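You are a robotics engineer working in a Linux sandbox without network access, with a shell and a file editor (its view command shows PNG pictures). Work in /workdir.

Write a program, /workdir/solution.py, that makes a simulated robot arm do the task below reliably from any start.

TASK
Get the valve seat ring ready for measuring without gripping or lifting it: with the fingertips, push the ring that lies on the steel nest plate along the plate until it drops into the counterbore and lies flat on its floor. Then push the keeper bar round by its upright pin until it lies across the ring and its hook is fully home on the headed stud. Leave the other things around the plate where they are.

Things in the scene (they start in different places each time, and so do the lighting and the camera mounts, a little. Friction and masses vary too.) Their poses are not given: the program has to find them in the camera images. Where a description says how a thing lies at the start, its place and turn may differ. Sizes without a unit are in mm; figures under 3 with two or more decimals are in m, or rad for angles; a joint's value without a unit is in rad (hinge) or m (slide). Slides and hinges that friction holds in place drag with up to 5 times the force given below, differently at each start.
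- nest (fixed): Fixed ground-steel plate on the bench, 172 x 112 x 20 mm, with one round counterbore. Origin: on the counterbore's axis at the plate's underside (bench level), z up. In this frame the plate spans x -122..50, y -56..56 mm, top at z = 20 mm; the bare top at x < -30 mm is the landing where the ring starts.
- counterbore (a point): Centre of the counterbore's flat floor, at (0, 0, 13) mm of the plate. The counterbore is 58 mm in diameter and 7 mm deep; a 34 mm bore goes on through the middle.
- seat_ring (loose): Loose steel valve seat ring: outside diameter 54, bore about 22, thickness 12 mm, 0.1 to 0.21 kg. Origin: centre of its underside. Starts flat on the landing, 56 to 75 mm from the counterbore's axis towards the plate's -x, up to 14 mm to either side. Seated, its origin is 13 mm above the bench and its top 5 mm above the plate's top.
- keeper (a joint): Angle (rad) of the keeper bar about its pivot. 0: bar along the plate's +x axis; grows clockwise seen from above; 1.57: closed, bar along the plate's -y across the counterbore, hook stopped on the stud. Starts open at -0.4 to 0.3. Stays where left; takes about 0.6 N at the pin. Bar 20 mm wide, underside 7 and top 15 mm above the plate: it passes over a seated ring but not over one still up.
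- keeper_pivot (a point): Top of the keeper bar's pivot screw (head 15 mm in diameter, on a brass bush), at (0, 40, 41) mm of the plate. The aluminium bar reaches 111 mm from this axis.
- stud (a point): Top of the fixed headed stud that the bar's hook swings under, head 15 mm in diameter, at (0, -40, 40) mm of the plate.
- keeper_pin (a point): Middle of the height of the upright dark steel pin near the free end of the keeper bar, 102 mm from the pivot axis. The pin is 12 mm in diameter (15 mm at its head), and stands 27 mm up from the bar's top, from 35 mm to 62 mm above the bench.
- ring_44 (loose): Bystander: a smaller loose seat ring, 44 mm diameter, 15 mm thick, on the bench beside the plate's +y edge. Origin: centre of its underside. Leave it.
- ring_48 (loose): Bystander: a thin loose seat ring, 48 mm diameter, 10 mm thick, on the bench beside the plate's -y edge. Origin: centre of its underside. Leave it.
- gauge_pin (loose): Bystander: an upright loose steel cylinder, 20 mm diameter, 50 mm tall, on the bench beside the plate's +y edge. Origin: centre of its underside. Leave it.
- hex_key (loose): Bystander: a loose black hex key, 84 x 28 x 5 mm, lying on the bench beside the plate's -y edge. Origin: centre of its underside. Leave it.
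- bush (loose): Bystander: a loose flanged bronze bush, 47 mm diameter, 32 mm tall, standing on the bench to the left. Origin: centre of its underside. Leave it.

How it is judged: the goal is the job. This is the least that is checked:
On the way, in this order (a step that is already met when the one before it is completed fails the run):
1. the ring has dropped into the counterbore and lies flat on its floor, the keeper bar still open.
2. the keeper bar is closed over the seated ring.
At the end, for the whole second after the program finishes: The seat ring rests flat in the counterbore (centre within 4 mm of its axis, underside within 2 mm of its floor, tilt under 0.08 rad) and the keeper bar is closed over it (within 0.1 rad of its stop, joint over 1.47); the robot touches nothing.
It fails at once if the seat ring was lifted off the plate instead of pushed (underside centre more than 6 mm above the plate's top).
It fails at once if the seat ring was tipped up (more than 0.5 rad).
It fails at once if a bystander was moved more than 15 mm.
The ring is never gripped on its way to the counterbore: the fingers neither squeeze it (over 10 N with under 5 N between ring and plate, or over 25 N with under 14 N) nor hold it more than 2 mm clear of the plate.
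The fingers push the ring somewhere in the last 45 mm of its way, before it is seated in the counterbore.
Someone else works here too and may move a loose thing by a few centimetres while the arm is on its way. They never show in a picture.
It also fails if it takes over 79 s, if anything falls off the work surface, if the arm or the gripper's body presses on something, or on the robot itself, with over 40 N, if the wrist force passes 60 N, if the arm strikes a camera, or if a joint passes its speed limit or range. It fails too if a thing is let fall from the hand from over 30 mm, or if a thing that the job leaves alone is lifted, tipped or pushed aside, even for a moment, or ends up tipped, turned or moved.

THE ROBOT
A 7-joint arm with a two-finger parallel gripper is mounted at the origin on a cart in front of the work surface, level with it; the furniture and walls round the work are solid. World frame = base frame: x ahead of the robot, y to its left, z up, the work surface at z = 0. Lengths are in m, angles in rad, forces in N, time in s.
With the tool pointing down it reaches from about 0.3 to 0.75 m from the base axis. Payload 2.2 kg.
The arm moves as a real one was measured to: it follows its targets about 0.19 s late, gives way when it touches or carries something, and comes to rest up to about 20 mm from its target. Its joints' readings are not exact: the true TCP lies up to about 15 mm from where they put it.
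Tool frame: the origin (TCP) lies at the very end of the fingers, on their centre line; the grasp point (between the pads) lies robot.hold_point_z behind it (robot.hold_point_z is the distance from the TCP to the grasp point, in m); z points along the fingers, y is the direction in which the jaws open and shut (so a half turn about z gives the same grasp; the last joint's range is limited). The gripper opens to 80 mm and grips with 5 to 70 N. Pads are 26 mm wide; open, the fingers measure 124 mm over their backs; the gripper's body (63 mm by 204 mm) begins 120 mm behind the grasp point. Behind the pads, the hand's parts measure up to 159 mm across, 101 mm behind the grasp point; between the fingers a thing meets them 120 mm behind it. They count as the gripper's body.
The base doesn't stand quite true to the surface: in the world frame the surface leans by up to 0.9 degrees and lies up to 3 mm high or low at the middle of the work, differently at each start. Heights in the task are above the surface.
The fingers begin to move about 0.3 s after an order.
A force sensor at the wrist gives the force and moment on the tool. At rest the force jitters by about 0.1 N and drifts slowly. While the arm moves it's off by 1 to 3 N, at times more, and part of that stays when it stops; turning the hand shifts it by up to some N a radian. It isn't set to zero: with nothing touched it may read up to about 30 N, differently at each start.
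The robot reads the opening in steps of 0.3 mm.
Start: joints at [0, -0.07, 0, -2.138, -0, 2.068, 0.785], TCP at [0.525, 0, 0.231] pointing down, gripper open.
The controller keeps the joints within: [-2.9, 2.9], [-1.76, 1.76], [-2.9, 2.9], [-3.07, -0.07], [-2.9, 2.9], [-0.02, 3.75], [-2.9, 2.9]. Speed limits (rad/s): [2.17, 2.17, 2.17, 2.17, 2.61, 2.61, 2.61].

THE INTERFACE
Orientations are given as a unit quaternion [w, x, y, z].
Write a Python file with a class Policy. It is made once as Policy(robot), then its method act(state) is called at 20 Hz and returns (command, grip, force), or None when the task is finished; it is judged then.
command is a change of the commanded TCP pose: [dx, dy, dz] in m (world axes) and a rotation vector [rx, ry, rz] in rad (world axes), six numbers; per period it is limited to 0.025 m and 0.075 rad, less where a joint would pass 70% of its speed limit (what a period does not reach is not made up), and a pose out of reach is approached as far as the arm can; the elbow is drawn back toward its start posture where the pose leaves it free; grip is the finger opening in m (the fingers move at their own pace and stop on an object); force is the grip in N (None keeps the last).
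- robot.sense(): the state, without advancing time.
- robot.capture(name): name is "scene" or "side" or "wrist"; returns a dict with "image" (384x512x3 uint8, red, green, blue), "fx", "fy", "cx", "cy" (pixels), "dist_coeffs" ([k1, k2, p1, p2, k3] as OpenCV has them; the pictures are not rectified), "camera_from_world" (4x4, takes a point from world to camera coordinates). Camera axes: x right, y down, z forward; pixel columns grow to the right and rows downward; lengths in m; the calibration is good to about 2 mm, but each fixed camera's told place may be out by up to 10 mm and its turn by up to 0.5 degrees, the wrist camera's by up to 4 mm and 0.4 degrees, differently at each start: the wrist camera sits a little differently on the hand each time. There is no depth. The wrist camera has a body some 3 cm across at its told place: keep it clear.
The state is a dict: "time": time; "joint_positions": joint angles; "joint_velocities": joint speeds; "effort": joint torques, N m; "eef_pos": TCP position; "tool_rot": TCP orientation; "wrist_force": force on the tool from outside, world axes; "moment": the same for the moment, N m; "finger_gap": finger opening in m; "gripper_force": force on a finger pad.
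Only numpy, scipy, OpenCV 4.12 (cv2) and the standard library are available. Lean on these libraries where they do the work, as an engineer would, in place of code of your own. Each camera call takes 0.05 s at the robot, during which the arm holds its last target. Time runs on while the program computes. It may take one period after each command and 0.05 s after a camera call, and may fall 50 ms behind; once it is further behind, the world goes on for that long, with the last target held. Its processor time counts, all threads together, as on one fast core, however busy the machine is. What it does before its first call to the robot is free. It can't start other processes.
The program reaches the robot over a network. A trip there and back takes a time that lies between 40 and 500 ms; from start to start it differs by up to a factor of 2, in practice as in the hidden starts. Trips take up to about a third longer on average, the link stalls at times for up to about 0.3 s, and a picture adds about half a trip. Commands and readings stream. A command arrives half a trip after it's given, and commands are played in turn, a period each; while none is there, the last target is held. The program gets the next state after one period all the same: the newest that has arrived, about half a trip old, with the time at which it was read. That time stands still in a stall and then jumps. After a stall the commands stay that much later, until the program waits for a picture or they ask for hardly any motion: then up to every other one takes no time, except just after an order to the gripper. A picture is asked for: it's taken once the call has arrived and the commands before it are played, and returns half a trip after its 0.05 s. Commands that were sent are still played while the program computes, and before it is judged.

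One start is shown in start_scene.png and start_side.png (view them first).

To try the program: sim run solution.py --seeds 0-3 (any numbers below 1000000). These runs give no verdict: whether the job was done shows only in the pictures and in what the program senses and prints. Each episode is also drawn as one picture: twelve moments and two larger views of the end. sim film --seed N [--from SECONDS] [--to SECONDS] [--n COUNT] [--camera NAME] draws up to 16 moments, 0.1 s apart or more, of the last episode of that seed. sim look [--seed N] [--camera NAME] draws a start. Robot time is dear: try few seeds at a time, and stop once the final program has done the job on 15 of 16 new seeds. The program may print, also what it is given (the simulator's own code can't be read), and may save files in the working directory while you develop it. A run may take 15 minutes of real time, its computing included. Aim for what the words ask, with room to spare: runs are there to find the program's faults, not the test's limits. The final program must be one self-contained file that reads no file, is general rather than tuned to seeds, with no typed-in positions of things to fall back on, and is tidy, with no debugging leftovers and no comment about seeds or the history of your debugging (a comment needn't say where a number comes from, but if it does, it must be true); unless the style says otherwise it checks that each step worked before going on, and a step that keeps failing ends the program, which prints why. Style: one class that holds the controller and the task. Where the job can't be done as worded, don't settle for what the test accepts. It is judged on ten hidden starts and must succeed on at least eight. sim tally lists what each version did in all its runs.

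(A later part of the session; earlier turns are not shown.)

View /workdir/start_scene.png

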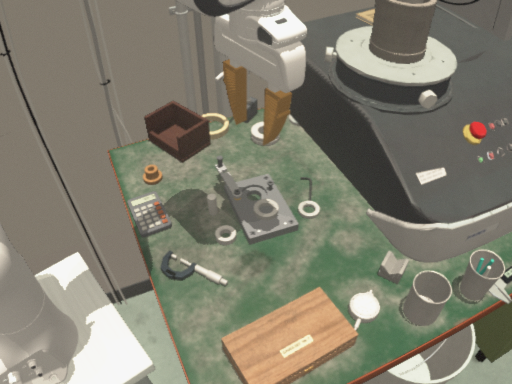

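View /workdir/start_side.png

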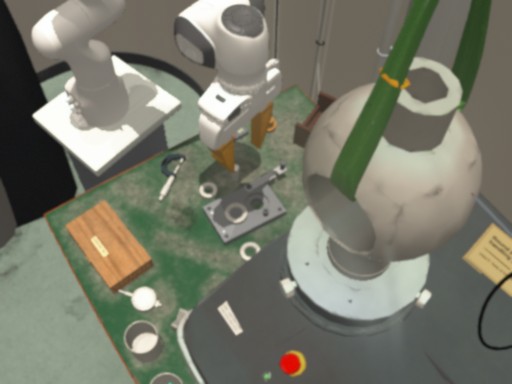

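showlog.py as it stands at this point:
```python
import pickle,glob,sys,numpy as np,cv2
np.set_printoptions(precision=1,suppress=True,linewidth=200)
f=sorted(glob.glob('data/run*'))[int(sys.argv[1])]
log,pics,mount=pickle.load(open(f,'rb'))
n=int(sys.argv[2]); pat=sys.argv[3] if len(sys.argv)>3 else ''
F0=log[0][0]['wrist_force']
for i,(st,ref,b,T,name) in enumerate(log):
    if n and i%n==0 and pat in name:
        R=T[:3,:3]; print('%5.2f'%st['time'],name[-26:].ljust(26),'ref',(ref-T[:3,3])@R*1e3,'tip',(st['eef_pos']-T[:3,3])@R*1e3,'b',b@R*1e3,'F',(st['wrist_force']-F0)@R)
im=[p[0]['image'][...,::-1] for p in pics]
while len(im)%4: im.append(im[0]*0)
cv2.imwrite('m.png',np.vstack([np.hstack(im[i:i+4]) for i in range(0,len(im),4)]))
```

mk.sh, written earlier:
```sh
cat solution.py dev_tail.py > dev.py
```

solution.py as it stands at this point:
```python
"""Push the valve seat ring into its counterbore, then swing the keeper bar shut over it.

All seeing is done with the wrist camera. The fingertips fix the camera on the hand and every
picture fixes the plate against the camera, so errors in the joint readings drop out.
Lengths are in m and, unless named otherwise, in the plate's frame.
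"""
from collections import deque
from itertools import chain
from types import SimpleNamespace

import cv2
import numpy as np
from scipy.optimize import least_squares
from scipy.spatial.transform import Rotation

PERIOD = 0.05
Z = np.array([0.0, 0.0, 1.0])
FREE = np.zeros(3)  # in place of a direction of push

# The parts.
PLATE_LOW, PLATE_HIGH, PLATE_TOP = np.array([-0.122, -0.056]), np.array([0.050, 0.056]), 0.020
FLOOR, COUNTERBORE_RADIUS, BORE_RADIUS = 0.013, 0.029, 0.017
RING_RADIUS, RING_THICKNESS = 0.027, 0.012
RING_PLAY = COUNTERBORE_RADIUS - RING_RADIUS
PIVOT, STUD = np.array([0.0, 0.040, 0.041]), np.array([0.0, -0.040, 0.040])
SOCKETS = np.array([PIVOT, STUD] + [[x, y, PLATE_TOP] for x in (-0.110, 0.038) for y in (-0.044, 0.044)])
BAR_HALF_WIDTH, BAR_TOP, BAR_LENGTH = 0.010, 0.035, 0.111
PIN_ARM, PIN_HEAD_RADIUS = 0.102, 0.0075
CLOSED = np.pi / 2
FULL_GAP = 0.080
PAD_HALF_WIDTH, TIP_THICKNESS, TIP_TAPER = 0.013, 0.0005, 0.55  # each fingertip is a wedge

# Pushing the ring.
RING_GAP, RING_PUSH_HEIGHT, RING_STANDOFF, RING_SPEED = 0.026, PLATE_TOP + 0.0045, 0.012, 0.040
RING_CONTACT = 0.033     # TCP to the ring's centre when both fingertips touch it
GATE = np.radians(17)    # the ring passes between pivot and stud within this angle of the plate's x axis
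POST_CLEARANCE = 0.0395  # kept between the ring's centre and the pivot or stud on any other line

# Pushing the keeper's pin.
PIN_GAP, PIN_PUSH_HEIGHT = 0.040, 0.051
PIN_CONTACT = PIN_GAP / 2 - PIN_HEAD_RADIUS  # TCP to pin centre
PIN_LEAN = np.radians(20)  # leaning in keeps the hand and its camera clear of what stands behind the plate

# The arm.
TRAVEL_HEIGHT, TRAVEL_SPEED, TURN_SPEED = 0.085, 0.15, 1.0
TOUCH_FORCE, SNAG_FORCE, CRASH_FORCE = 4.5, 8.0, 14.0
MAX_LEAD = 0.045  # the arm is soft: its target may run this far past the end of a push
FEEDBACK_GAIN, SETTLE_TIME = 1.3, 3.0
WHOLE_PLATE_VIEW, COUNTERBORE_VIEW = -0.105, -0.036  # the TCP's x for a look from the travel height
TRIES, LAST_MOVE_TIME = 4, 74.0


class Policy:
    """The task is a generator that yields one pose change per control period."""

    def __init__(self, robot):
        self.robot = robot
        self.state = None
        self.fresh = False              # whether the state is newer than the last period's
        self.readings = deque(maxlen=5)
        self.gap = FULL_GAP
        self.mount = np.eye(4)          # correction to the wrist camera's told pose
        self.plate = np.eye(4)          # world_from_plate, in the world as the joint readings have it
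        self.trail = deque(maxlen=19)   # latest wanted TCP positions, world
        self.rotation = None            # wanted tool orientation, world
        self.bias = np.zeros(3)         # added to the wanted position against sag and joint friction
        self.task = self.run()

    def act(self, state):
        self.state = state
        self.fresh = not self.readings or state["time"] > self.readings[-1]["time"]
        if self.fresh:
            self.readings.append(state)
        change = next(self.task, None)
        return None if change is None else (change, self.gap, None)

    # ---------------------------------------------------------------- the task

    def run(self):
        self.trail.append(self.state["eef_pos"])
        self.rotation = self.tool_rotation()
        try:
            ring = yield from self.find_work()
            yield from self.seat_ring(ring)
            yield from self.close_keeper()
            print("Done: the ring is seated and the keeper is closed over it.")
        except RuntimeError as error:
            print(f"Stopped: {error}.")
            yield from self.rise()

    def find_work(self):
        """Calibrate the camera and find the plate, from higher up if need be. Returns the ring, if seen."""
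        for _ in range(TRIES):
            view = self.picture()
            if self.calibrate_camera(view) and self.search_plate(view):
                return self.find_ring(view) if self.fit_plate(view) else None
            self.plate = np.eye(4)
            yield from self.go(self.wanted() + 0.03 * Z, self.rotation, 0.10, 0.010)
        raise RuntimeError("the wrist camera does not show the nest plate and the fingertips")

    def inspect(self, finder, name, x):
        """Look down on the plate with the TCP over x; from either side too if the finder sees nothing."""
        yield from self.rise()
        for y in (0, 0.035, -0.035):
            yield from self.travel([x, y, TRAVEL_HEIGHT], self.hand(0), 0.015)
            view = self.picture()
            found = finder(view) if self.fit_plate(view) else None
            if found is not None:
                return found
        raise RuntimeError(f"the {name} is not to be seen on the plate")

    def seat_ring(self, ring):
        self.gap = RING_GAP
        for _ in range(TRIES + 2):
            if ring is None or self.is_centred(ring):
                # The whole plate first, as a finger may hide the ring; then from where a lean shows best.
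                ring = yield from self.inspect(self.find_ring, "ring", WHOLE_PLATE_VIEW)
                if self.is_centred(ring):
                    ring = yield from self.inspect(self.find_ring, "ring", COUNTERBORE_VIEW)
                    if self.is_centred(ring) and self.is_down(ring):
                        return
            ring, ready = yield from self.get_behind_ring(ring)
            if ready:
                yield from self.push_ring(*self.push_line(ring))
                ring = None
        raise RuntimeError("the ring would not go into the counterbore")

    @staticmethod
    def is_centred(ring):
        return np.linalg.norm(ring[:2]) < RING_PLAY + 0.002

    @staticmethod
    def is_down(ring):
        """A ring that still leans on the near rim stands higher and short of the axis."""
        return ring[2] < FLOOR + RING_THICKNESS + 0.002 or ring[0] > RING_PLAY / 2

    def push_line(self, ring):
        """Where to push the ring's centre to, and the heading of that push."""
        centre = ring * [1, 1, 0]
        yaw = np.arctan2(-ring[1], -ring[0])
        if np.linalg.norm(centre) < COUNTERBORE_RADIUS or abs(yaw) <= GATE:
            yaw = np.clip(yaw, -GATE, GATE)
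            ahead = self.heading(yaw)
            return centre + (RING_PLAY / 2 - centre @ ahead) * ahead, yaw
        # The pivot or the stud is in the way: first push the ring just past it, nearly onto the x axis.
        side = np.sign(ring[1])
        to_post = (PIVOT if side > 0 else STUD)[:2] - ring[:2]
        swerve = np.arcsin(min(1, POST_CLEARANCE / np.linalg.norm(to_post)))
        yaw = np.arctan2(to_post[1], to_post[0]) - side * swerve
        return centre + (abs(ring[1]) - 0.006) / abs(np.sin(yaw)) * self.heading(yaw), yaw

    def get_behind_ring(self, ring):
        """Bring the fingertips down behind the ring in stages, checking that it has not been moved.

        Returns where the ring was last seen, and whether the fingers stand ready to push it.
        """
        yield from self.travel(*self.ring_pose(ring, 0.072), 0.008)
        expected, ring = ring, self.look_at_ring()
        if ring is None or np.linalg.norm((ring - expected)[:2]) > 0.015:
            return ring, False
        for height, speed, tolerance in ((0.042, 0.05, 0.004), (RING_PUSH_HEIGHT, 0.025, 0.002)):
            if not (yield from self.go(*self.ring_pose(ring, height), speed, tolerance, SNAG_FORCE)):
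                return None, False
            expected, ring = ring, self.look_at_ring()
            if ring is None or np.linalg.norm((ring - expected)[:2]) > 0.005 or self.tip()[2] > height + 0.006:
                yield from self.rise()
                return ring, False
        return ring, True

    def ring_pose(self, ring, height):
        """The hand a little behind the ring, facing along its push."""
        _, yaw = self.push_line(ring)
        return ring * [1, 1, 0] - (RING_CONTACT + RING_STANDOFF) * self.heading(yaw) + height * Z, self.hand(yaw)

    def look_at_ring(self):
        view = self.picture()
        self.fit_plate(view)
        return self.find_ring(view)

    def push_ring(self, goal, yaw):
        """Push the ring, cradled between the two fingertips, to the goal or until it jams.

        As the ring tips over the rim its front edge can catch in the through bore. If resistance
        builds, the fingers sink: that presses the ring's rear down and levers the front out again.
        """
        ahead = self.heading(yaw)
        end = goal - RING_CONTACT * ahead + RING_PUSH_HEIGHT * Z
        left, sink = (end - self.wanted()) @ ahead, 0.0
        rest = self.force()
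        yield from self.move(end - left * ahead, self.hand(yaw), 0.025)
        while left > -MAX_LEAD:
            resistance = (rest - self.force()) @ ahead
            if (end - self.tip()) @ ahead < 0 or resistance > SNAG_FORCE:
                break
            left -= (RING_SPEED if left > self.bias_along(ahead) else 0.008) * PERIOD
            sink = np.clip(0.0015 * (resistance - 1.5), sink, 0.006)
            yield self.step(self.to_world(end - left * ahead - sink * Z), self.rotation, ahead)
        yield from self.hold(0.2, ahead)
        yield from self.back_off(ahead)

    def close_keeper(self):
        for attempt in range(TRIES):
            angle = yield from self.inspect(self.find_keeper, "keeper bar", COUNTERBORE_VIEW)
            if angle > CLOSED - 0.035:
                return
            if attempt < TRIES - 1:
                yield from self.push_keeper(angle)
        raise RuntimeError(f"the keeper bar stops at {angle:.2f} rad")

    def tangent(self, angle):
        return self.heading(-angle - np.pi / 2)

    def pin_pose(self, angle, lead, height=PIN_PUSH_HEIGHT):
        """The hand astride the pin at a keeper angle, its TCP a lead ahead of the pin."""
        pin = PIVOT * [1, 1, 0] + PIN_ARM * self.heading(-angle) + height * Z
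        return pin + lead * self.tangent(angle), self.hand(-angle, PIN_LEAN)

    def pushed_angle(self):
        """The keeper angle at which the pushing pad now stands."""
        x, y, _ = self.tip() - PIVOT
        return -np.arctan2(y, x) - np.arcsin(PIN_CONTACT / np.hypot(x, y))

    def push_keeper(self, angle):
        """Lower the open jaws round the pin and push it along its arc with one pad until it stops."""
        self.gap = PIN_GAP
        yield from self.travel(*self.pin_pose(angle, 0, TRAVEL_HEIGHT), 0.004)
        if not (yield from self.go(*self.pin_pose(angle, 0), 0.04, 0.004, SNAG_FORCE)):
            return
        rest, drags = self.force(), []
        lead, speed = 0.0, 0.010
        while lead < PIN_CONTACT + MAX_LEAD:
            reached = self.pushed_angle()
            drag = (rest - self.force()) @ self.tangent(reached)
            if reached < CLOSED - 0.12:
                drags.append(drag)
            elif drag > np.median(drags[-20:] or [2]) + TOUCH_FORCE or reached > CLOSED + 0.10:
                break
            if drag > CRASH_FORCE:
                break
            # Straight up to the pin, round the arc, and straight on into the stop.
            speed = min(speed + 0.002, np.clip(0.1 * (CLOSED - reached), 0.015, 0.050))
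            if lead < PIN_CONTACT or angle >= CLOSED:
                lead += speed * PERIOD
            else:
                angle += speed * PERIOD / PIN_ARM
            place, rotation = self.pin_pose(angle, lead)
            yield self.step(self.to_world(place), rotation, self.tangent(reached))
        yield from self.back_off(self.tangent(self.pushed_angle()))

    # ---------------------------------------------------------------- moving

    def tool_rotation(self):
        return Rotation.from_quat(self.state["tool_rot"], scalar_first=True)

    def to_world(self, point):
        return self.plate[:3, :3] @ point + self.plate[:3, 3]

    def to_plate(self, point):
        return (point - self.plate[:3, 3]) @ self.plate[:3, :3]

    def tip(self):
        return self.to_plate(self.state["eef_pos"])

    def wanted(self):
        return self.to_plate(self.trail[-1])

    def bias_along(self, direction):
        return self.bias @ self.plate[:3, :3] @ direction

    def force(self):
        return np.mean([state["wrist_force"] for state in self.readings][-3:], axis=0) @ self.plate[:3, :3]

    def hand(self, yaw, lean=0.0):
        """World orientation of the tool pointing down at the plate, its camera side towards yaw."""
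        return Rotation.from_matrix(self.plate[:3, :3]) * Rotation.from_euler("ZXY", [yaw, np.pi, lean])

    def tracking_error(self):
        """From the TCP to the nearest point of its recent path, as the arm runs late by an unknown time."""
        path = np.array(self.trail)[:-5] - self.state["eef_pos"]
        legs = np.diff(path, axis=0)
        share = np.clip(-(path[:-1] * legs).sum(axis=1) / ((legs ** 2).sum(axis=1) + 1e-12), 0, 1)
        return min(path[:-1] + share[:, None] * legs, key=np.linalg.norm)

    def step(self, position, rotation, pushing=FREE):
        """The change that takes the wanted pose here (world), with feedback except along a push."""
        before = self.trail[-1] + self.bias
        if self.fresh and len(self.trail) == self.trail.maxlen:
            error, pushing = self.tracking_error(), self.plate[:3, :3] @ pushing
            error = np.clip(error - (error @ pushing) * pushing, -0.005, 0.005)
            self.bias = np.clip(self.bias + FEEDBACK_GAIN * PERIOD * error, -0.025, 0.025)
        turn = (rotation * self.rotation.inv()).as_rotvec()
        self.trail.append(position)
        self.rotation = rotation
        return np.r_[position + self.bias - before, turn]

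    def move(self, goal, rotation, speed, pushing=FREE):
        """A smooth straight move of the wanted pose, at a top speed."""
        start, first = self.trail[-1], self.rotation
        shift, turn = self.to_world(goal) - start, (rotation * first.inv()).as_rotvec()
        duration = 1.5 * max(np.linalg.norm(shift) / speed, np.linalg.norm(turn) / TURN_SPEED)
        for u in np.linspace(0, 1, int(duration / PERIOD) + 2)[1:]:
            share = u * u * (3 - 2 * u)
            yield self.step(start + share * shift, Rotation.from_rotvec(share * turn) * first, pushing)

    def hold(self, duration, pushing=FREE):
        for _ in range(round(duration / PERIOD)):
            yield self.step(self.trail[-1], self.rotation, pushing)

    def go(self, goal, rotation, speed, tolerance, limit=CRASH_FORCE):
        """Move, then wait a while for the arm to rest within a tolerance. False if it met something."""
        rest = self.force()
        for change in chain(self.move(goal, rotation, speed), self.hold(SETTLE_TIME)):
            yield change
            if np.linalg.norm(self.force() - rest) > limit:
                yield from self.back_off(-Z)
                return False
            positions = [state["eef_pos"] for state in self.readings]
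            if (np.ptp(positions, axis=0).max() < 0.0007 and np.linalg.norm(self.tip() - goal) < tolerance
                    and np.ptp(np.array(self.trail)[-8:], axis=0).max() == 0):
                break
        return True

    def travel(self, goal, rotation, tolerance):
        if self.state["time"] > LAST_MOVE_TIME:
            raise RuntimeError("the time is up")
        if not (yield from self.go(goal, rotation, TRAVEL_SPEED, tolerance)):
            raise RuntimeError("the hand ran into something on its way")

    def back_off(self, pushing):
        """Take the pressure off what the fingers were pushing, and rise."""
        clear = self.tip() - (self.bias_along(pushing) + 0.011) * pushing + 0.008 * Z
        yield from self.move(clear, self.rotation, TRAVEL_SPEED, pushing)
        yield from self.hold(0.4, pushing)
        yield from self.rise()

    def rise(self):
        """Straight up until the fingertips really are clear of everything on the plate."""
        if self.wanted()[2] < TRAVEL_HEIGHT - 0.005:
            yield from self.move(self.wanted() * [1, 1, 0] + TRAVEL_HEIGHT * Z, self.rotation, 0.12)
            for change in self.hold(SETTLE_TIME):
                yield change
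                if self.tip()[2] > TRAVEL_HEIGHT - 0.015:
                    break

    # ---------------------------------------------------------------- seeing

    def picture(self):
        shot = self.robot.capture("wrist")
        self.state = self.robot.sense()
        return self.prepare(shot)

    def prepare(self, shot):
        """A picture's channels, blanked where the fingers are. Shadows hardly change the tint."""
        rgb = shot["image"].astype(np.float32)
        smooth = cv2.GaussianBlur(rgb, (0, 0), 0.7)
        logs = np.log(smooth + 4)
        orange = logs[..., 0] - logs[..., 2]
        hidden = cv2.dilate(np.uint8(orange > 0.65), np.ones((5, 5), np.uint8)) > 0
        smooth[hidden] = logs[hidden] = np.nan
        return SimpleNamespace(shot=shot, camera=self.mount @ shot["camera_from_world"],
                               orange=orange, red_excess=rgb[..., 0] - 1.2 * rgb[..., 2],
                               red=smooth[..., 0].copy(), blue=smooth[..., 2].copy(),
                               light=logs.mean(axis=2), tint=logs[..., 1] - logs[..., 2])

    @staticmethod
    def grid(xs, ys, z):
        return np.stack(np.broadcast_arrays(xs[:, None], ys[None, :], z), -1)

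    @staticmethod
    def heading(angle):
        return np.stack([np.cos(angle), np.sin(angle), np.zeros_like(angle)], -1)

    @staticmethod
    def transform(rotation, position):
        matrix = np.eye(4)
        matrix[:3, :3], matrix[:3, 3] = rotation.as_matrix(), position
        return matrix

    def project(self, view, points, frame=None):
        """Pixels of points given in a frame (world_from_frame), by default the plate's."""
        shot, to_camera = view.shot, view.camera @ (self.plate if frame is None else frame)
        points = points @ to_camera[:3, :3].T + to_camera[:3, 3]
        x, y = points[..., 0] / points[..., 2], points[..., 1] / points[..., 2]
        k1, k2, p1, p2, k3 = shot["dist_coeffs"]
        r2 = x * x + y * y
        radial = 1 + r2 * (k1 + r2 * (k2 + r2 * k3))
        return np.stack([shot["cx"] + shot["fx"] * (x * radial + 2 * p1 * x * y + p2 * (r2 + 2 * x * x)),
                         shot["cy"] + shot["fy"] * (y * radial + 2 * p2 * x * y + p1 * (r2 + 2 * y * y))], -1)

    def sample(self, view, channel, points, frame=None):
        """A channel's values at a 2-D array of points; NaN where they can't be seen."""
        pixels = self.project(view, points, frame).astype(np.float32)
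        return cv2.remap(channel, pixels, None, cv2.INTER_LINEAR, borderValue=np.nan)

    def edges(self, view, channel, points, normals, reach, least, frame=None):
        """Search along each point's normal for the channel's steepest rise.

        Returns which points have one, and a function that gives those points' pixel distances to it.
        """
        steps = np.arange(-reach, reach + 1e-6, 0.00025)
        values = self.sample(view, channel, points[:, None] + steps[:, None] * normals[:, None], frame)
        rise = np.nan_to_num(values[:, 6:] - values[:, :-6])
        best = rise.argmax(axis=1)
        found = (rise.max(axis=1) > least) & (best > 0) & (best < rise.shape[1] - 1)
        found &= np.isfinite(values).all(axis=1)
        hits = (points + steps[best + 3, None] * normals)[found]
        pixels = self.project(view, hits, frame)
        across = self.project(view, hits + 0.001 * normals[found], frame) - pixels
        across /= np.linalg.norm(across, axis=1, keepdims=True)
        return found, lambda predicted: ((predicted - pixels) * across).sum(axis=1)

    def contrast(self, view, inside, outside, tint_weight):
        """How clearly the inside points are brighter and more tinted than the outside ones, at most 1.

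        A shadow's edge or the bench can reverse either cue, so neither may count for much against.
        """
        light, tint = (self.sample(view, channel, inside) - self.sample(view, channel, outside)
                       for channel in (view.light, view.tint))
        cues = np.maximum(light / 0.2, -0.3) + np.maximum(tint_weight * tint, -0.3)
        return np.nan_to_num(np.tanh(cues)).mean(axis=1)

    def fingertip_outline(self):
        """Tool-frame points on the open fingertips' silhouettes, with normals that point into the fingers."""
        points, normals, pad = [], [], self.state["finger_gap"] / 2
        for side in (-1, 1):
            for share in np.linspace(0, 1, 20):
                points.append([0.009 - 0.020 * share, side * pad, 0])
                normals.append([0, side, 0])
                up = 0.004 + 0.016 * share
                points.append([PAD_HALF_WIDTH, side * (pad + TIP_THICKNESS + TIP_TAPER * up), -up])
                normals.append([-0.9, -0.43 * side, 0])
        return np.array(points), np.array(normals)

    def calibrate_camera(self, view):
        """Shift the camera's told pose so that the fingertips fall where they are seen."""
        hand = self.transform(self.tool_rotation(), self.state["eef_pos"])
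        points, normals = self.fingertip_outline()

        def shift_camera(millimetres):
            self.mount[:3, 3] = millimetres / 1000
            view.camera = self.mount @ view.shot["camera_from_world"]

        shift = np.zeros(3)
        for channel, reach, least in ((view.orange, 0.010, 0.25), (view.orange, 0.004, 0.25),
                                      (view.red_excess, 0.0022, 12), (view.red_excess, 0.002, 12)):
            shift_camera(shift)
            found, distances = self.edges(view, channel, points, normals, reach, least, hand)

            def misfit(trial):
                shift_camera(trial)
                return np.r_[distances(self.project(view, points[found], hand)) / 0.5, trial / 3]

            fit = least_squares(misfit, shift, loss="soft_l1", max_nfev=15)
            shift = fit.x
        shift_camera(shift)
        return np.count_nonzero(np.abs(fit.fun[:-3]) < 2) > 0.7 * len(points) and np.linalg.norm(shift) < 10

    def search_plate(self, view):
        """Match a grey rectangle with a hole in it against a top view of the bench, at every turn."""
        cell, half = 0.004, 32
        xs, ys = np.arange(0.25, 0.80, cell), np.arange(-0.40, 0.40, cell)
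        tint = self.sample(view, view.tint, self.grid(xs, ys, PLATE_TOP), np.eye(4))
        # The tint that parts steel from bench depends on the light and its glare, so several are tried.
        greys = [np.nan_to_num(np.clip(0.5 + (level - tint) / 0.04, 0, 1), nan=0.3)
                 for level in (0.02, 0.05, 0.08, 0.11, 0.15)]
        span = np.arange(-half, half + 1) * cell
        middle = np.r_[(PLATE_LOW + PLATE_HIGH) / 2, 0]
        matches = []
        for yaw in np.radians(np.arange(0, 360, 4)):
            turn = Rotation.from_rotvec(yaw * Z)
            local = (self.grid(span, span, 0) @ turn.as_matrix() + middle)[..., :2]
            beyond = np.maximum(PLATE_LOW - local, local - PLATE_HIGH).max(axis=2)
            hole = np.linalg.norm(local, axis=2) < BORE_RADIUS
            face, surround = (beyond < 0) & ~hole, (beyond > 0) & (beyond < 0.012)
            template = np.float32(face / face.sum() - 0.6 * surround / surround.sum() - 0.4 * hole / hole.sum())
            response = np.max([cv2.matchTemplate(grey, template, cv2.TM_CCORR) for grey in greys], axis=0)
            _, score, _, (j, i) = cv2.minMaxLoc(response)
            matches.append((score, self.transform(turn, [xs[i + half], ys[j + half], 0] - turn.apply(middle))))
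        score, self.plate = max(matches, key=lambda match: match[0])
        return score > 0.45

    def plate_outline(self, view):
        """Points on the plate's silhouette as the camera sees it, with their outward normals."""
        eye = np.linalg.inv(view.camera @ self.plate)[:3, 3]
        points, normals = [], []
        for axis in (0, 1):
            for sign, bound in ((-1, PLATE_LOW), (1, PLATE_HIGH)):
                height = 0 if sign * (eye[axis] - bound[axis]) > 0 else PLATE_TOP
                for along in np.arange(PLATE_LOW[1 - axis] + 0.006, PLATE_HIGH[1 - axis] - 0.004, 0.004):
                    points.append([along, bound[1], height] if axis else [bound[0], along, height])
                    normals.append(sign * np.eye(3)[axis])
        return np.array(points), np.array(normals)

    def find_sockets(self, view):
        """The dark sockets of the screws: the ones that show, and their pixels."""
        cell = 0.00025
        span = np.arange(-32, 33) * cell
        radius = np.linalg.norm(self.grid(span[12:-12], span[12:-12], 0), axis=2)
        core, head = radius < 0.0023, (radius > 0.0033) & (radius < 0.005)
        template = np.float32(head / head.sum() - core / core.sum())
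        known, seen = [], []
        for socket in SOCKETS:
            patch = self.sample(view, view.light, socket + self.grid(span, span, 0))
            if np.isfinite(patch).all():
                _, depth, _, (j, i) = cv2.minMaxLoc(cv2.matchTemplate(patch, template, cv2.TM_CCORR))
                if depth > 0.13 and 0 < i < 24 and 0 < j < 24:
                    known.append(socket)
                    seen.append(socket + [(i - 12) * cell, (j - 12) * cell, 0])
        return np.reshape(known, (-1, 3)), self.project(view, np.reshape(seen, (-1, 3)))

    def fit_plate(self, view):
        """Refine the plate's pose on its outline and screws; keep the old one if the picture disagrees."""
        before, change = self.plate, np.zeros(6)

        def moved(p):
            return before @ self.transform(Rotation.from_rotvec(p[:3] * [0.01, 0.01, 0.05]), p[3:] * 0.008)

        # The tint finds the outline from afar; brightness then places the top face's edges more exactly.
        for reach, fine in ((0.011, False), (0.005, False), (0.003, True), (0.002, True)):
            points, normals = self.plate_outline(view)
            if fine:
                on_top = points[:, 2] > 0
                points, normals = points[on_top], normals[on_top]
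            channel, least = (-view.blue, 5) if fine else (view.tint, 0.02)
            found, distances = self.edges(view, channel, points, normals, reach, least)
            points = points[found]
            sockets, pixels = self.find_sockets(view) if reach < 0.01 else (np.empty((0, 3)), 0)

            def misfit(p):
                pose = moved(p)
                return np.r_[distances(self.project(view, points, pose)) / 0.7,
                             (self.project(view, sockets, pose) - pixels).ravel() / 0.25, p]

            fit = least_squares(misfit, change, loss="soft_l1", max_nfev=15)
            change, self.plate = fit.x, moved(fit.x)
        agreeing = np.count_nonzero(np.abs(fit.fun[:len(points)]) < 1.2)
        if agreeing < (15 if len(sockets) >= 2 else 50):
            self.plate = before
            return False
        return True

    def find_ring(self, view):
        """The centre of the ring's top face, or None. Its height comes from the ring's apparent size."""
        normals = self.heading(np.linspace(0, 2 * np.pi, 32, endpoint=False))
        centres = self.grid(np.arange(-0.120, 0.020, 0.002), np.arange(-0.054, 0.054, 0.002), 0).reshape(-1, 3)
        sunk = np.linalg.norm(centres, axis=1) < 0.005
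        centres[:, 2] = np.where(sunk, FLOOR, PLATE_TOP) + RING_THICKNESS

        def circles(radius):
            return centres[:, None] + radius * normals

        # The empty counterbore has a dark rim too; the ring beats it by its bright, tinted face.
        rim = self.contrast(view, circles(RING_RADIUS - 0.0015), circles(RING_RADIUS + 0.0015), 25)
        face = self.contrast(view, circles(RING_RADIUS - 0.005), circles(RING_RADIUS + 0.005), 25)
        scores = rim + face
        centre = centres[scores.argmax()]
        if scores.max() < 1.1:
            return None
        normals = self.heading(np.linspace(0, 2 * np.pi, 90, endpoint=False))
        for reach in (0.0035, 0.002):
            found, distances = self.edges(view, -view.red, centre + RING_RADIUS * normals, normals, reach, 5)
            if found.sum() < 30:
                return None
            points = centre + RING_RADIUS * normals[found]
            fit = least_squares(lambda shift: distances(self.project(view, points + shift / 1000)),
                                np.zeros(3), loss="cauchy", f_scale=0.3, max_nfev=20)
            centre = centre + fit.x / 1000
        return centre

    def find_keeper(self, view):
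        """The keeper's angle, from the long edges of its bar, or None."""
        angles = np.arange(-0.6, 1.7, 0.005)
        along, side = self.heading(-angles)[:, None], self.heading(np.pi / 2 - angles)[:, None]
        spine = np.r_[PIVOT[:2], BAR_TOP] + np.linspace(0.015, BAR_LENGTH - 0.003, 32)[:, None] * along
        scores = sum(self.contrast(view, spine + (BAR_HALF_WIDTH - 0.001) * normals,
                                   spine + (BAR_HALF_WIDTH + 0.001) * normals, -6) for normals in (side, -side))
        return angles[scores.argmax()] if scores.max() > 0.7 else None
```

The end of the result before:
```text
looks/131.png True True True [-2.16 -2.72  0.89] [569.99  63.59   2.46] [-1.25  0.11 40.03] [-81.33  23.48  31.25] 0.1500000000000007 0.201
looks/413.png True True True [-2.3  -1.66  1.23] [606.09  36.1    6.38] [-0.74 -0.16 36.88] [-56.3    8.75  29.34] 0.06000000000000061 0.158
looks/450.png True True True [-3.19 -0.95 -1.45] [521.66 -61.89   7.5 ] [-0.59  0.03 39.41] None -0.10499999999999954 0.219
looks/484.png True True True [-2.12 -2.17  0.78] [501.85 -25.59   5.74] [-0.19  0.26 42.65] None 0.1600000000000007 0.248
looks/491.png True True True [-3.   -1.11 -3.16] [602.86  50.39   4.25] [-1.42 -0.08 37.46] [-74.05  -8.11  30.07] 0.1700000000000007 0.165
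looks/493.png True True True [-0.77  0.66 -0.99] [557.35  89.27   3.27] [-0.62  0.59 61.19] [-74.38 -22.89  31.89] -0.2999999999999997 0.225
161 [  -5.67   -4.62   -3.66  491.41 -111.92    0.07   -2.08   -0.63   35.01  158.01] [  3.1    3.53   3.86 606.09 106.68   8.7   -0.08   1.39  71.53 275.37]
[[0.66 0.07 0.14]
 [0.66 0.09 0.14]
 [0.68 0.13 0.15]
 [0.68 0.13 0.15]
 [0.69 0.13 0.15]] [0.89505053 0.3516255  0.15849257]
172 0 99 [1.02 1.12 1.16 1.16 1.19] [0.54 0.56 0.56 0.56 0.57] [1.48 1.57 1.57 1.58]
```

```bash
cd /workdir; sh mk.sh; for s in 301 431 413 493; do sim run dev.py --seeds $s | grep -v -e printed -e drawn -e "True plate"; done
```

```text
seed 301: ran (49.8 s, 1.25 s of it while the program computed)
  peaks (forces smoothed over 0.04 s; joint_speed as a share of its limit): {'wrist_N': 9.71, 'joint_speed': 0.48}
    mount [-1.7  0.3  1.6]
         ring [-58.5   6.6  30.3] 
         ring [-58.3   6.6  30.8] 
         ring [-58.3   6.6  31.4] 
         ring [-58.2   6.6  31.2] 
         ring [-6.5 -0.8 24.8] 
         ring [-7.  -1.  29.6] 
         ring [-6.9 -1.  29.9] 
         ring [-6.9 -1.  30.5] 
         ring [ 1.1  1.5 24.2] 
         ring [ 1.   1.5 23.8] 
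         keeper 0.02 
         keeper 1.575 
    Done: the ring is seated and the keeper is closed over it.
1 run
seed 431: ran (33.88 s, 0.83 s of it while the program computed)
  peaks (forces smoothed over 0.04 s; joint_speed as a share of its limit): {'wrist_N': 9.6, 'joint_speed': 0.5}
    mount [ 2.4 -0.3  1.8]
         ring [-74.   -6.7  30.7] 
         ring [-74.2  -6.6  30.1] 
         ring [-74.2  -6.6  30.2] 
         ring [-74.2  -6.7  30.6] 
         ring [ 2.2  0.2 23.3] 
         ring [ 1.9  0.1 24. ] 
         keeper 0.255 
         keeper 1.57 
    Done: the ring is seated and the keeper is closed over it.
1 run
seed 413: ran (33.71 s, 0.81 s of it while the program computed)
  peaks (forces smoothed over 0.04 s; joint_speed as a share of its limit): {'wrist_N': 10.0, 'joint_speed': 0.49}
    mount [-2.3 -1.6  1.3]
         ring [-56.2   8.5  30.7] 
         ring [-56.2   8.3  30.4] 
         ring [-56.    8.3  30.9] 
         ring [-56.1   8.3  31. ] 
         ring [ 2.5  1.  23. ] 
         ring [ 1.6  0.7 23.2] 
         keeper 0.06 
         keeper 1.57 
    Done: the ring is seated and the keeper is closed over it.
1 run
seed 493: ran (35.77 s, 0.91 s of it while the program computed)
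  peaks (forces smoothed over 0.04 s; joint_speed as a share of its limit): {'wrist_N': 10.01, 'joint_speed': 0.49}
    mount [-0.8  0.7 -0.9]
         ring [-74.5 -23.   32. ] 
         ring [-74.4 -22.8  30.7] 
         ring [-74.3 -22.6  30.9] 
         ring [-74.4 -22.6  31.2] 
         ring [ 2.1  1.1 24. ] 
         ring [ 2.   1.1 24.3] 
         keeper -0.305 
         keeper 1.575 
    Done: the ring is seated and the keeper is closed over it.
1 run
```

```bash
cd /workdir; python3 showlog.py -4 3 push_ring | sed -n 8,48p
```

```text
 8.54 push_ring                  ref [-59.6   6.7  24.5] tip [-83.4  13.   25.5] b [-0.5 -4.5 -2.7] F [-1.3 -2.3  0.3]
 8.70 push_ring                  ref [-53.7   6.   24.5] tip [-76.8  11.9  25.2] b [-0.5 -5.2 -2.8] F [-1.  -2.1  0.5]
 8.85 push_ring                  ref [-47.7   5.4  24.5] tip [-70.5  10.4  24.9] b [-0.6 -5.7 -2.9] F [-1.  -2.3  0.2]
 8.98 push_ring                  ref [-41.7   4.7  24.5] tip [-65.2   8.8  24.7] b [-0.6 -6.  -3. ] F [-0.9 -2.5  0.5]
 9.14 push_ring                  ref [-35.8   4.   24.5] tip [-58.9   6.9  24.3] b [-0.7 -6.2 -3. ] F [-1.3 -1.7  0.8]
 9.30 push_ring                  ref [-31.4   3.5  24.5] tip [-52.6   5.   24.1] b [-0.6 -6.1 -2.9] F [-0.9 -1.9  0.4]
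 9.44 push_ring                  ref [-30.2   3.4  24.5] tip [-47.1   3.6  23.8] b [-0.6 -5.8 -2.8] F [-0.8 -2.4  0.1]
 9.60 push_ring                  ref [-29.    3.3  24.4] tip [-41.2   2.7  23.2] b [-0.6 -5.4 -2.6] F [-4.7 -1.3  1. ]
 9.75 push_ring                  ref [-27.8   3.1  20.9] tip [-41.5   2.6  22.5] b [-0.5 -5.1 -2.2] F [-3.9 -1.3  1.5]
 9.90 push_ring                  ref [-26.6   3.   20.9] tip [-41.4   2.7  22.7] b [-0.5 -4.7 -1.9] F [-4.4 -1.3  1.1]
10.05 push_ring                  ref [-25.4   2.9  20.5] tip [-41.3   2.8  22.4] b [-0.4 -4.3 -1.5] F [-4.9 -1.6  1.9]
10.18 push_ring                  ref [-24.3   2.7  19.3] tip [-41.2   2.8  21.8] b [-0.4 -4.  -1. ] F [-5.7 -1.3  2.5]
10.34 push_ring                  ref [-23.1   2.6  18.5] tip [-41.    2.8  21.8] b [-0.4 -3.6 -0.5] F [-6.3 -1.   2.9]
10.50 push_ring                  ref [-21.9   2.5  18.5] tip [-40.9   2.9  21.8] b [-0.3 -3.3  0.1] F [-6.9 -1.   2.9]
10.63 push_ring                  ref [-20.7   2.3  18.5] tip [-40.8   2.9  21.8] b [-0.3 -2.9  0.2] F [-7.4 -1.1  3.1]
10.79 push_ring                  ref [-19.5   2.2  18.5] tip [-40.7   2.9  21.8] b [-0.3 -2.6  0. ] F [-8.  -1.4  3.2]
10.95 push_ring                  ref [-18.3   2.1  18.5] tip [-40.6   3.   21.9] b [-0.2 -2.3 -0.2] F [-8.3 -1.6  2.9]
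11.09 push_ring/hold             ref [-17.9   2.   18.5] tip [-40.6   3.1  21.9] b [-0.2 -2.  -0.5] F [-8.7 -1.7  3.1]
11.23 push_ring/back_off/move    ref [-19.3   2.1  19. ] tip [-40.5   3.1  21.9] b [-0.2 -1.7 -1.1] F [-9.1 -1.7  3.2]
11.40 push_ring/back_off/move    ref [-34.7   3.2  24.2] tip [-40.4   3.1  21.9] b [-0.1 -1.5 -1.7] F [-9.8 -1.6  3.3]
11.53 push_ring/back_off/move    ref [-50.    4.3  29.4] tip [-40.4   3.2  21.8] b [-0.1 -1.2 -2.4] F [-9.7 -1.5  3.8]
11.69 push_ring/back_off/hold    ref [-51.5   4.4  29.9] tip [-40.9   3.   21.8] b [-0.1 -1.  -2.3] F [-6.2 -1.2  2.8]
11.82 push_ring/back_off/hold    ref [-51.5   4.4  29.9] tip [-42.3   2.5  21.8] b [-0.1 -0.8 -1.5] F [-0.9 -2.5  0.1]
12.00 push_ring/back_off/hold    ref [-51.5   4.4  29.9] tip [-46.7   0.8  21.9] b [ 0.  -0.3 -0.5] F [-0.4 -2.4 -0.4]
12.15 sh_ring/back_off/rise/move ref [-51.5   4.4  36.4] tip [-49.3  -0.3  22.3] b [0.5 0.5 0.5] F [-0.8 -2.1  0.1]
12.30 sh_ring/back_off/rise/move ref [-51.5   4.4  51.6] tip [-49.3  -0.8  23. ] b [0.9 1.4 1.5] F [-0.6 -2.   0. ]
12.44 sh_ring/back_off/rise/move ref [-51.5   4.4  68.9] tip [-49.2  -1.3  24.2] b [1.3 2.4 2.4] F [-0.4 -2.1 -0.1]
12.59 sh_ring/back_off/rise/move ref [-51.5   4.4  81.9] tip [-49.2  -1.6  29.2] b [1.  3.3 2.9] F [-0.3 -2.5 -0.1]
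12.75 push_ring/back_off/rise    ref [-51.5   4.4  85. ] tip [-49.9  -1.   43.5] b [0.7 4.3 2.9] F [-0.7 -2.7 -0.4]
12.88 push_ring/back_off/rise    ref [-51.5   4.4  85. ] tip [-50.7  -0.4  59.3] b [0.5 5.2 2.9] F [-0.2 -2.1 -0.3]
23.80 push_ring                  ref [-47.9  -7.1  24.5] tip [-51.5  -8.1  24.2] b [ 2.2 -2.1 -2.2] F [-0.4 -2.7  0. ]
23.95 push_ring                  ref [-42.   -6.3  24.5] tip [-51.5  -8.1  24.2] b [ 2.1 -1.9 -2.1] F [-0.5 -2.6  0.1]
24.12 push_ring                  ref [-36.1  -5.4  24.5] tip [-51.3  -8.2  24.3] b [ 2.1 -1.8 -2.1] F [-0.7 -2.8  0. ]
24.27 push_ring                  ref [-31.7  -4.7  24.5] tip [-48.7  -7.5  24.4] b [ 2.1 -1.7 -2. ] F [-1.2 -2.9  0.1]
24.42 push_ring                  ref [-30.5  -4.5  24.5] tip [-43.6  -5.7  24.5] b [ 2.1 -1.8 -2. ] F [-0.5 -2.8  0. ]
24.55 push_ring                  ref [-29.3  -4.4  24.5] tip [-39.2  -4.3  24.6] b [ 2.2 -2.1 -2. ] F [-0.4 -2.7 -0. ]
24.72 push_ring                  ref [-28.1  -4.2  24.5] tip [-34.9  -2.7  24.7] b [ 2.2 -2.5 -2.1] F [-0.4 -2.6  0.2]
24.87 push_ring                  ref [-27.   -4.   24.5] tip [-33.7  -2.4  24.7] b [ 2.3 -3.  -2.1] F [-0.6 -2.8  0.4]
25.02 push_ring                  ref [-25.8  -3.8  24.5] tip [-33.5  -2.4  24.8] b [ 2.4 -3.5 -2.2] F [-0.6 -2.8  0.5]
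25.17 push_ring                  ref [-24.6  -3.7  24.5] tip [-32.9  -2.3  24.8] b [ 2.5 -4.  -2.2] F [-0.9 -2.9  0.5]
25.32 push_ring/hold             ref [-23.8  -3.5  24.5] tip [-31.9  -2.1  24.9] b [ 2.5 -4.5 -2.3] F [-0.9 -3.   0.7]
```

```bash
cd /workdir; python3 - <<'E'
s=open('solution.py').read()
a='''        As the ring tips over the rim its front edge can catch in the through bore. If resistance
        builds, the fingers sink: that presses the ring's rear down and levers the front out again.
'''
assert a in s
s=s.replace(a,'''        The ring can catch as it tips over the rim. If resistance builds, the fingers sink to press its
        rear down; if that doesn't free it, they let go, so that it can settle for the next push.
''')
open('solution.py','w').write(s)
E
grep -n "dbg\|seed" solution.py; sim run solution.py --seeds 500-507 | grep -v -e printed -e drawn;  sim run solution.py --seeds 508-515 | grep -v -e printed -e drawn
```

```text
seed 500: ran (37.16 s, 0.82 s of it while the program computed)
  peaks (forces smoothed over 0.04 s; joint_speed as a share of its limit): {'wrist_N': 9.66, 'joint_speed': 0.51}
    Done: the ring is seated and the keeper is closed over it.
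seed 501: ran (37.06 s, 0.81 s of it while the program computed)
  peaks (forces smoothed over 0.04 s; joint_speed as a share of its limit): {'wrist_N': 10.29, 'joint_speed': 0.54}
    Done: the ring is seated and the keeper is closed over it.
seed 502: ran (34.13 s, 0.78 s of it while the program computed)
  peaks (forces smoothed over 0.04 s; joint_speed as a share of its limit): {'wrist_N': 9.41, 'joint_speed': 0.52}
    Done: the ring is seated and the keeper is closed over it.
seed 503: ran (35.46 s, 0.77 s of it while the program computed)
  peaks (forces smoothed over 0.04 s; joint_speed as a share of its limit): {'wrist_N': 11.13, 'joint_speed': 0.49}
    Done: the ring is seated and the keeper is closed over it.
seed 504: ran (34.83 s, 0.78 s of it while the program computed)
  peaks (forces smoothed over 0.04 s; joint_speed as a share of its limit): {'wrist_N': 8.41, 'joint_speed': 0.49}
    Done: the ring is seated and the keeper is closed over it.
seed 505: ran (35.5 s, 0.82 s of it while the program computed)
  peaks (forces smoothed over 0.04 s; joint_speed as a share of its limit): {'wrist_N': 8.82, 'joint_speed': 0.51}
    Done: the ring is seated and the keeper is closed over it.
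seed 506: ran (35.73 s, 0.78 s of it while the program computed)
  peaks (forces smoothed over 0.04 s; joint_speed as a share of its limit): {'wrist_N': 9.29, 'joint_speed': 0.52}
    Done: the ring is seated and the keeper is closed over it.
seed 507: ran (41.03 s, 0.88 s of it while the program computed)
  peaks (forces smoothed over 0.04 s; joint_speed as a share of its limit): {'wrist_N': 9.07, 'joint_speed': 0.53}
    Done: the ring is seated and the keeper is closed over it.
8 run
seed 508: ran (37.38 s, 0.79 s of it while the program computed)
  peaks (forces smoothed over 0.04 s; joint_speed as a share of its limit): {'wrist_N': 11.33, 'joint_speed': 0.52}
    Done: the ring is seated and the keeper is closed over it.
seed 509: ran (36.33 s, 0.86 s of it while the program computed)
  peaks (forces smoothed over 0.04 s; joint_speed as a share of its limit): {'wrist_N': 10.22, 'joint_speed': 0.51}
    Done: the ring is seated and the keeper is closed over it.
seed 510: ran (34.23 s, 0.82 s of it while the program computed)
  peaks (forces smoothed over 0.04 s; joint_speed as a share of its limit): {'wrist_N': 9.03, 'joint_speed': 0.49}
    Done: the ring is seated and the keeper is closed over it.
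seed 511: ran (37.08 s, 0.82 s of it while the program computed)
  peaks (forces smoothed over 0.04 s; joint_speed as a share of its limit): {'wrist_N': 13.26, 'joint_speed': 0.55}
    Done: the ring is seated and the keeper is closed over it.
seed 512: ran (33.64 s, 0.65 s of it while the program computed)
  peaks (forces smoothed over 0.04 s; joint_speed as a share of its limit): {'wrist_N': 11.41, 'joint_speed': 0.49}
    Done: the ring is seated and the keeper is closed over it.
seed 513: ran (38.53 s, 0.64 s of it while the program computed)
  peaks (forces smoothed over 0.04 s; joint_speed as a share of its limit): {'wrist_N': 7.93, 'joint_speed': 0.49}
    Done: the ring is seated and the keeper is closed over it.
seed 514: ran (35.87 s, 0.61 s of it while the program computed)
  peaks (forces smoothed over 0.04 s; joint_speed as a share of its limit): {'wrist_N': 8.93, 'joint_speed': 0.49}
    Done: the ring is seated and the keeper is closed over it.
seed 515: ran (41.32 s, 0.61 s of it while the program computed)
  peaks (forces smoothed over 0.04 s; joint_speed as a share of its limit): {'wrist_N': 10.03, 'joint_speed': 0.43}
    Done: the ring is seated and the keeper is closed over it.
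8 run
```

```bash
cd /workdir; python3 - <<'E'
import cv2,glob,numpy as np
A=[];B=[]
for s in range(500,516):
    im=cv2.imread(glob.glob('pics/film_*_%d.png'%s)[0])
    A.append(cv2.resize(im[760:1000,130:450],None,fx=1.5,fy=1.5,interpolation=cv2.INTER_CUBIC))
    a,b=im[70:170,70:210],im[520:620,970:1110]
    B.append(cv2.resize(np.hstack([a,b]),None,fx=1.8,fy=1.8,interpolation=cv2.INTER_CUBIC))
g=lambda L:np.vstack([np.hstack(L[i:i+4]) for i in range(0,16,4)])
cv2.imwrite('m.png',g(A)); cv2.imwrite('z.png',g(B))
E
sim tally | tail -12
```

View /workdir/m.png

View /workdir/z.png

```text
version 5, dev.py: 6 runs, on seeds 6-11; peak wrist force 11 N, highest fall 1 mm, largest shift of a thing to be left alone 0 mm
version 6, dev.py: 6 runs, on seeds 12-15,106,139; peak wrist force 11 N, highest fall 0 mm, largest shift of a thing to be left alone 0 mm
version 7, devs.py: 4 runs, on seeds 12-15; peak wrist force 2 N, highest fall 1 mm, largest shift of a thing to be left alone 0 mm
version 8, dev.py: 10 runs, on seeds 12,16-22,131,151; peak wrist force 12 N, highest fall 1 mm, largest shift of a thing to be left alone 0 mm
version 9, devs.py: 2 runs, on seeds 2-3; peak wrist force 11 N, highest fall 1 mm, largest shift of a thing to be left alone 0 mm
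version 10, devs.py: 1 runs, on seeds 2; peak wrist force 12 N, highest fall 1 mm, largest shift of a thing to be left alone 0 mm
version 11, devk.py: 1 runs, on seeds 4; peak wrist force 7 N, highest fall 0 mm, largest shift of a thing to be left alone 0 mm
version 12, dev.py: 2 runs, on seeds 6,206; peak wrist force 11 N, highest fall 1 mm, largest shift of a thing to be left alone 0 mm
version 13, solution.py: 8 runs, on seeds 200-207; peak wrist force 12 N, highest fall 1 mm, largest shift of a thing to be left alone 0 mm
version 14, solution.py: 8 runs, on seeds 300-307; peak wrist force 11 N, highest fall 1 mm, largest shift of a thing to be left alone 0 mm
version 15, dev.py: 4 runs, on seeds 301,413,431,493; peak wrist force 10 N, highest fall 1 mm, largest shift of a thing to be left alone 0 mm
version 16, solution.py as it stands: 16 runs, on seeds 500-515; peak wrist force 13 N, highest fall 1 mm, largest shift of a thing to be left alone 0 mm
```

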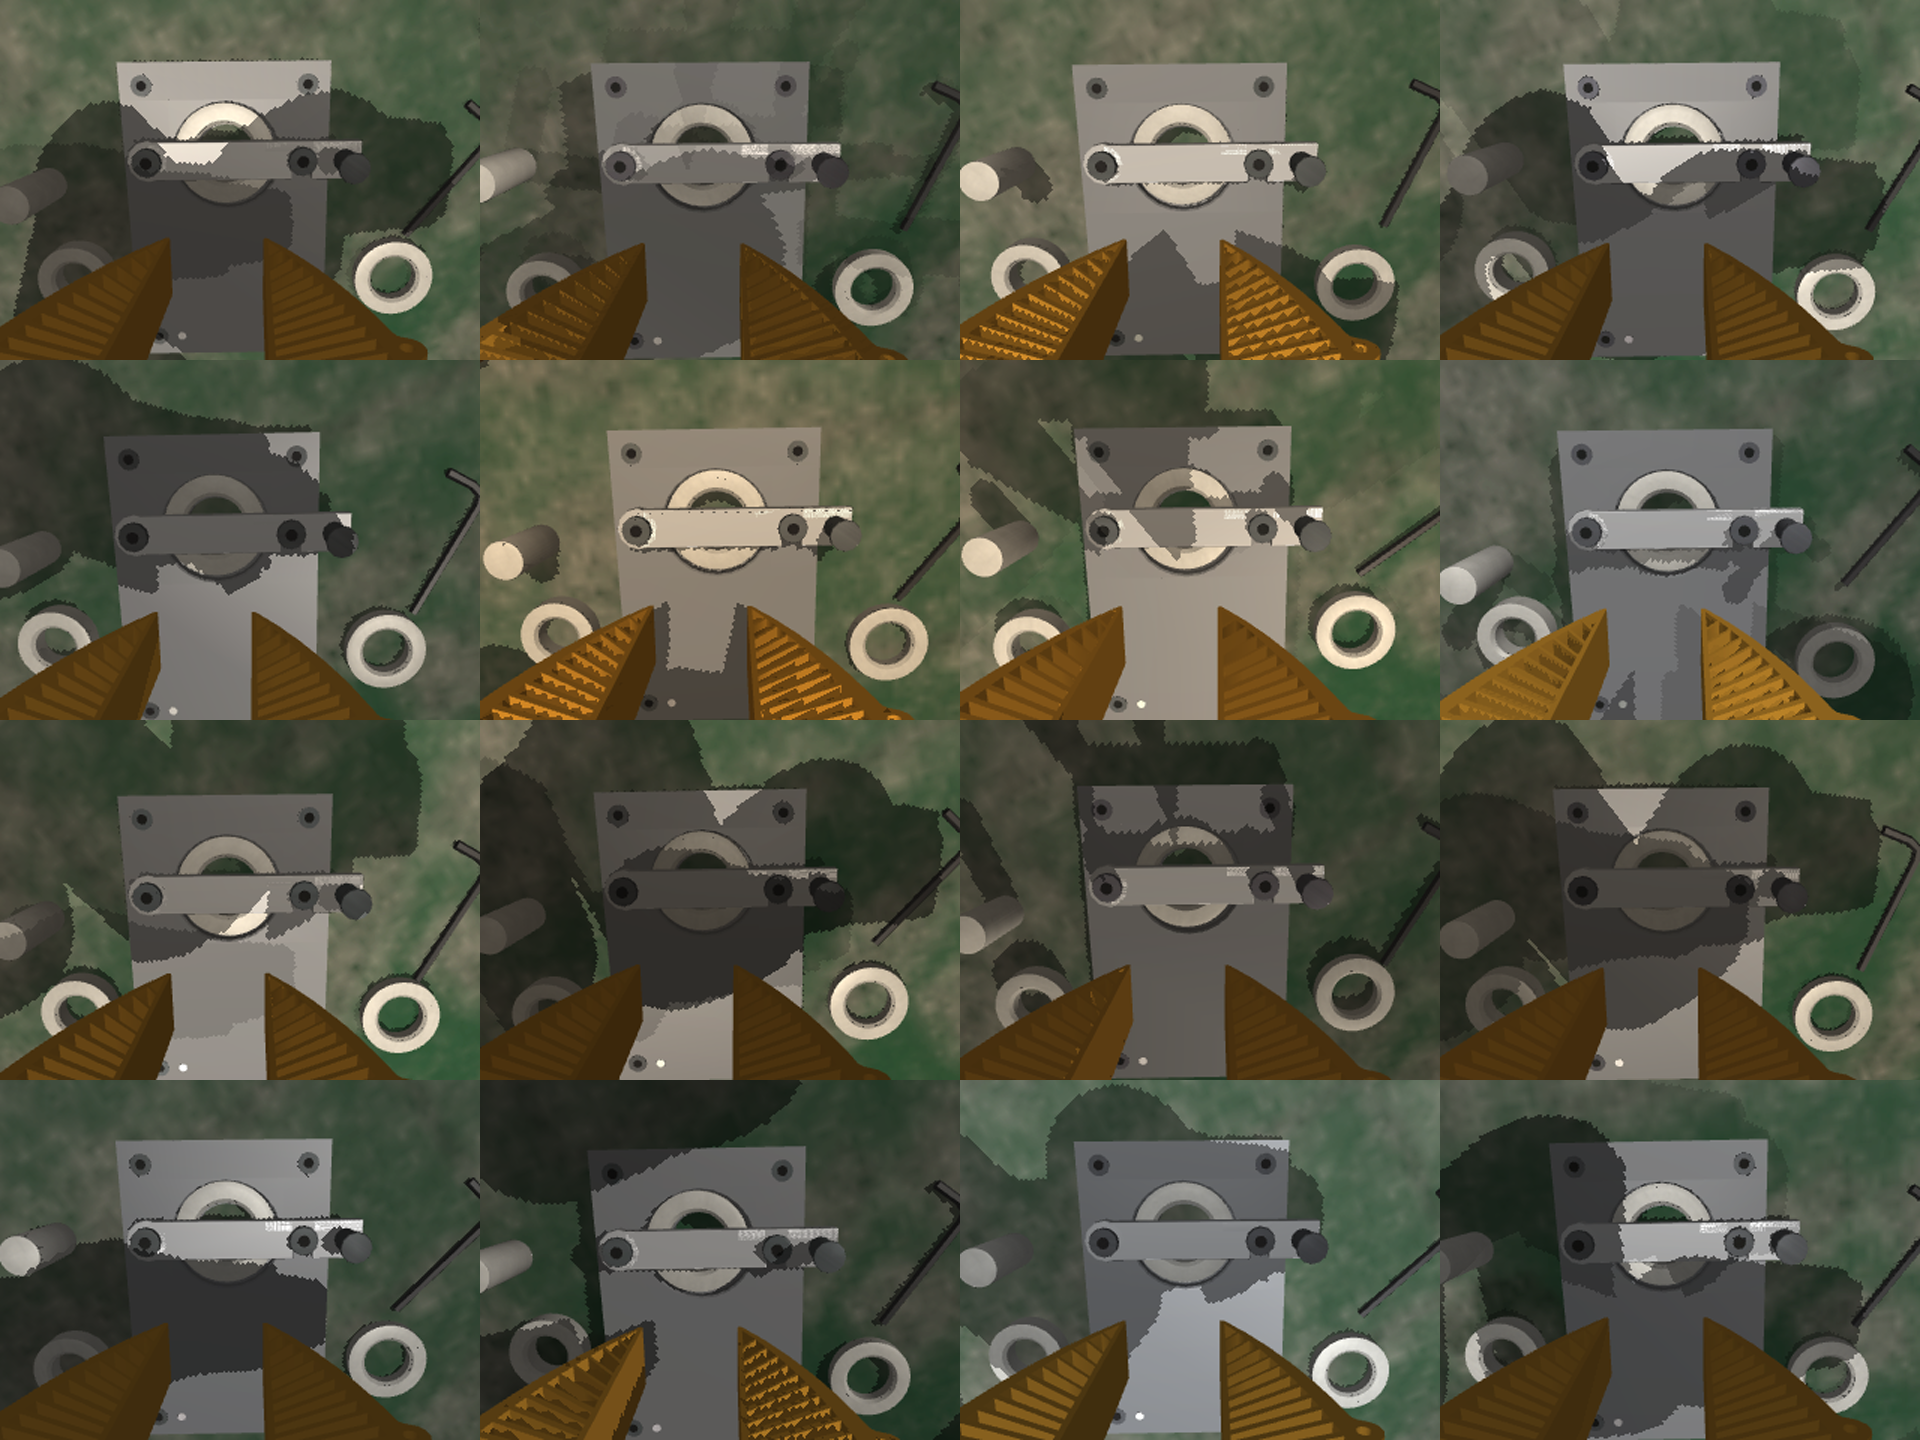

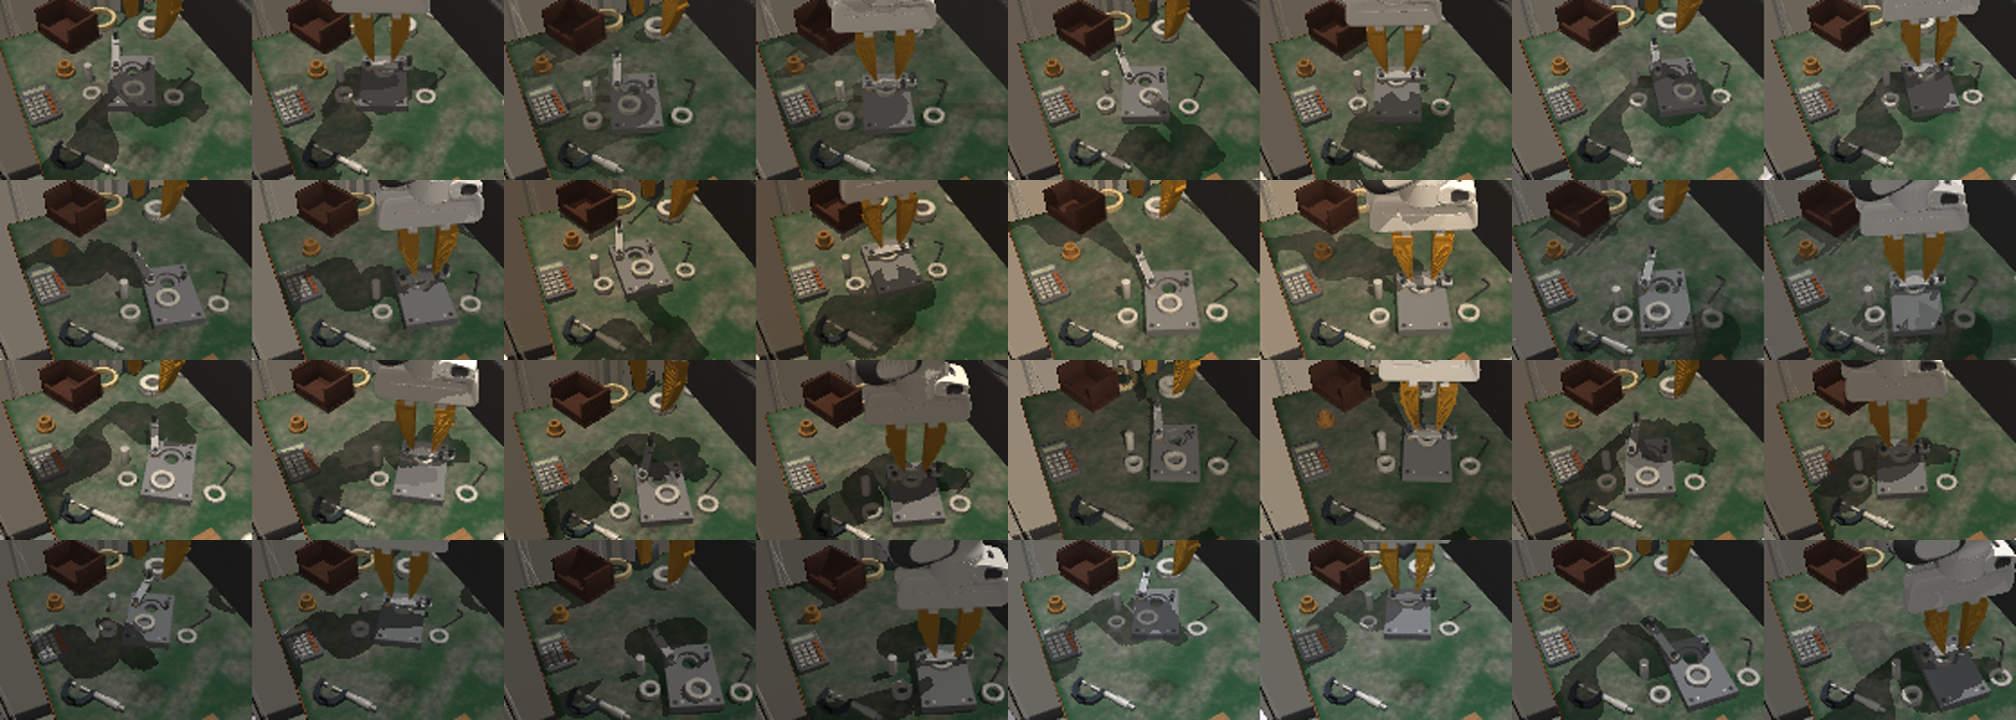

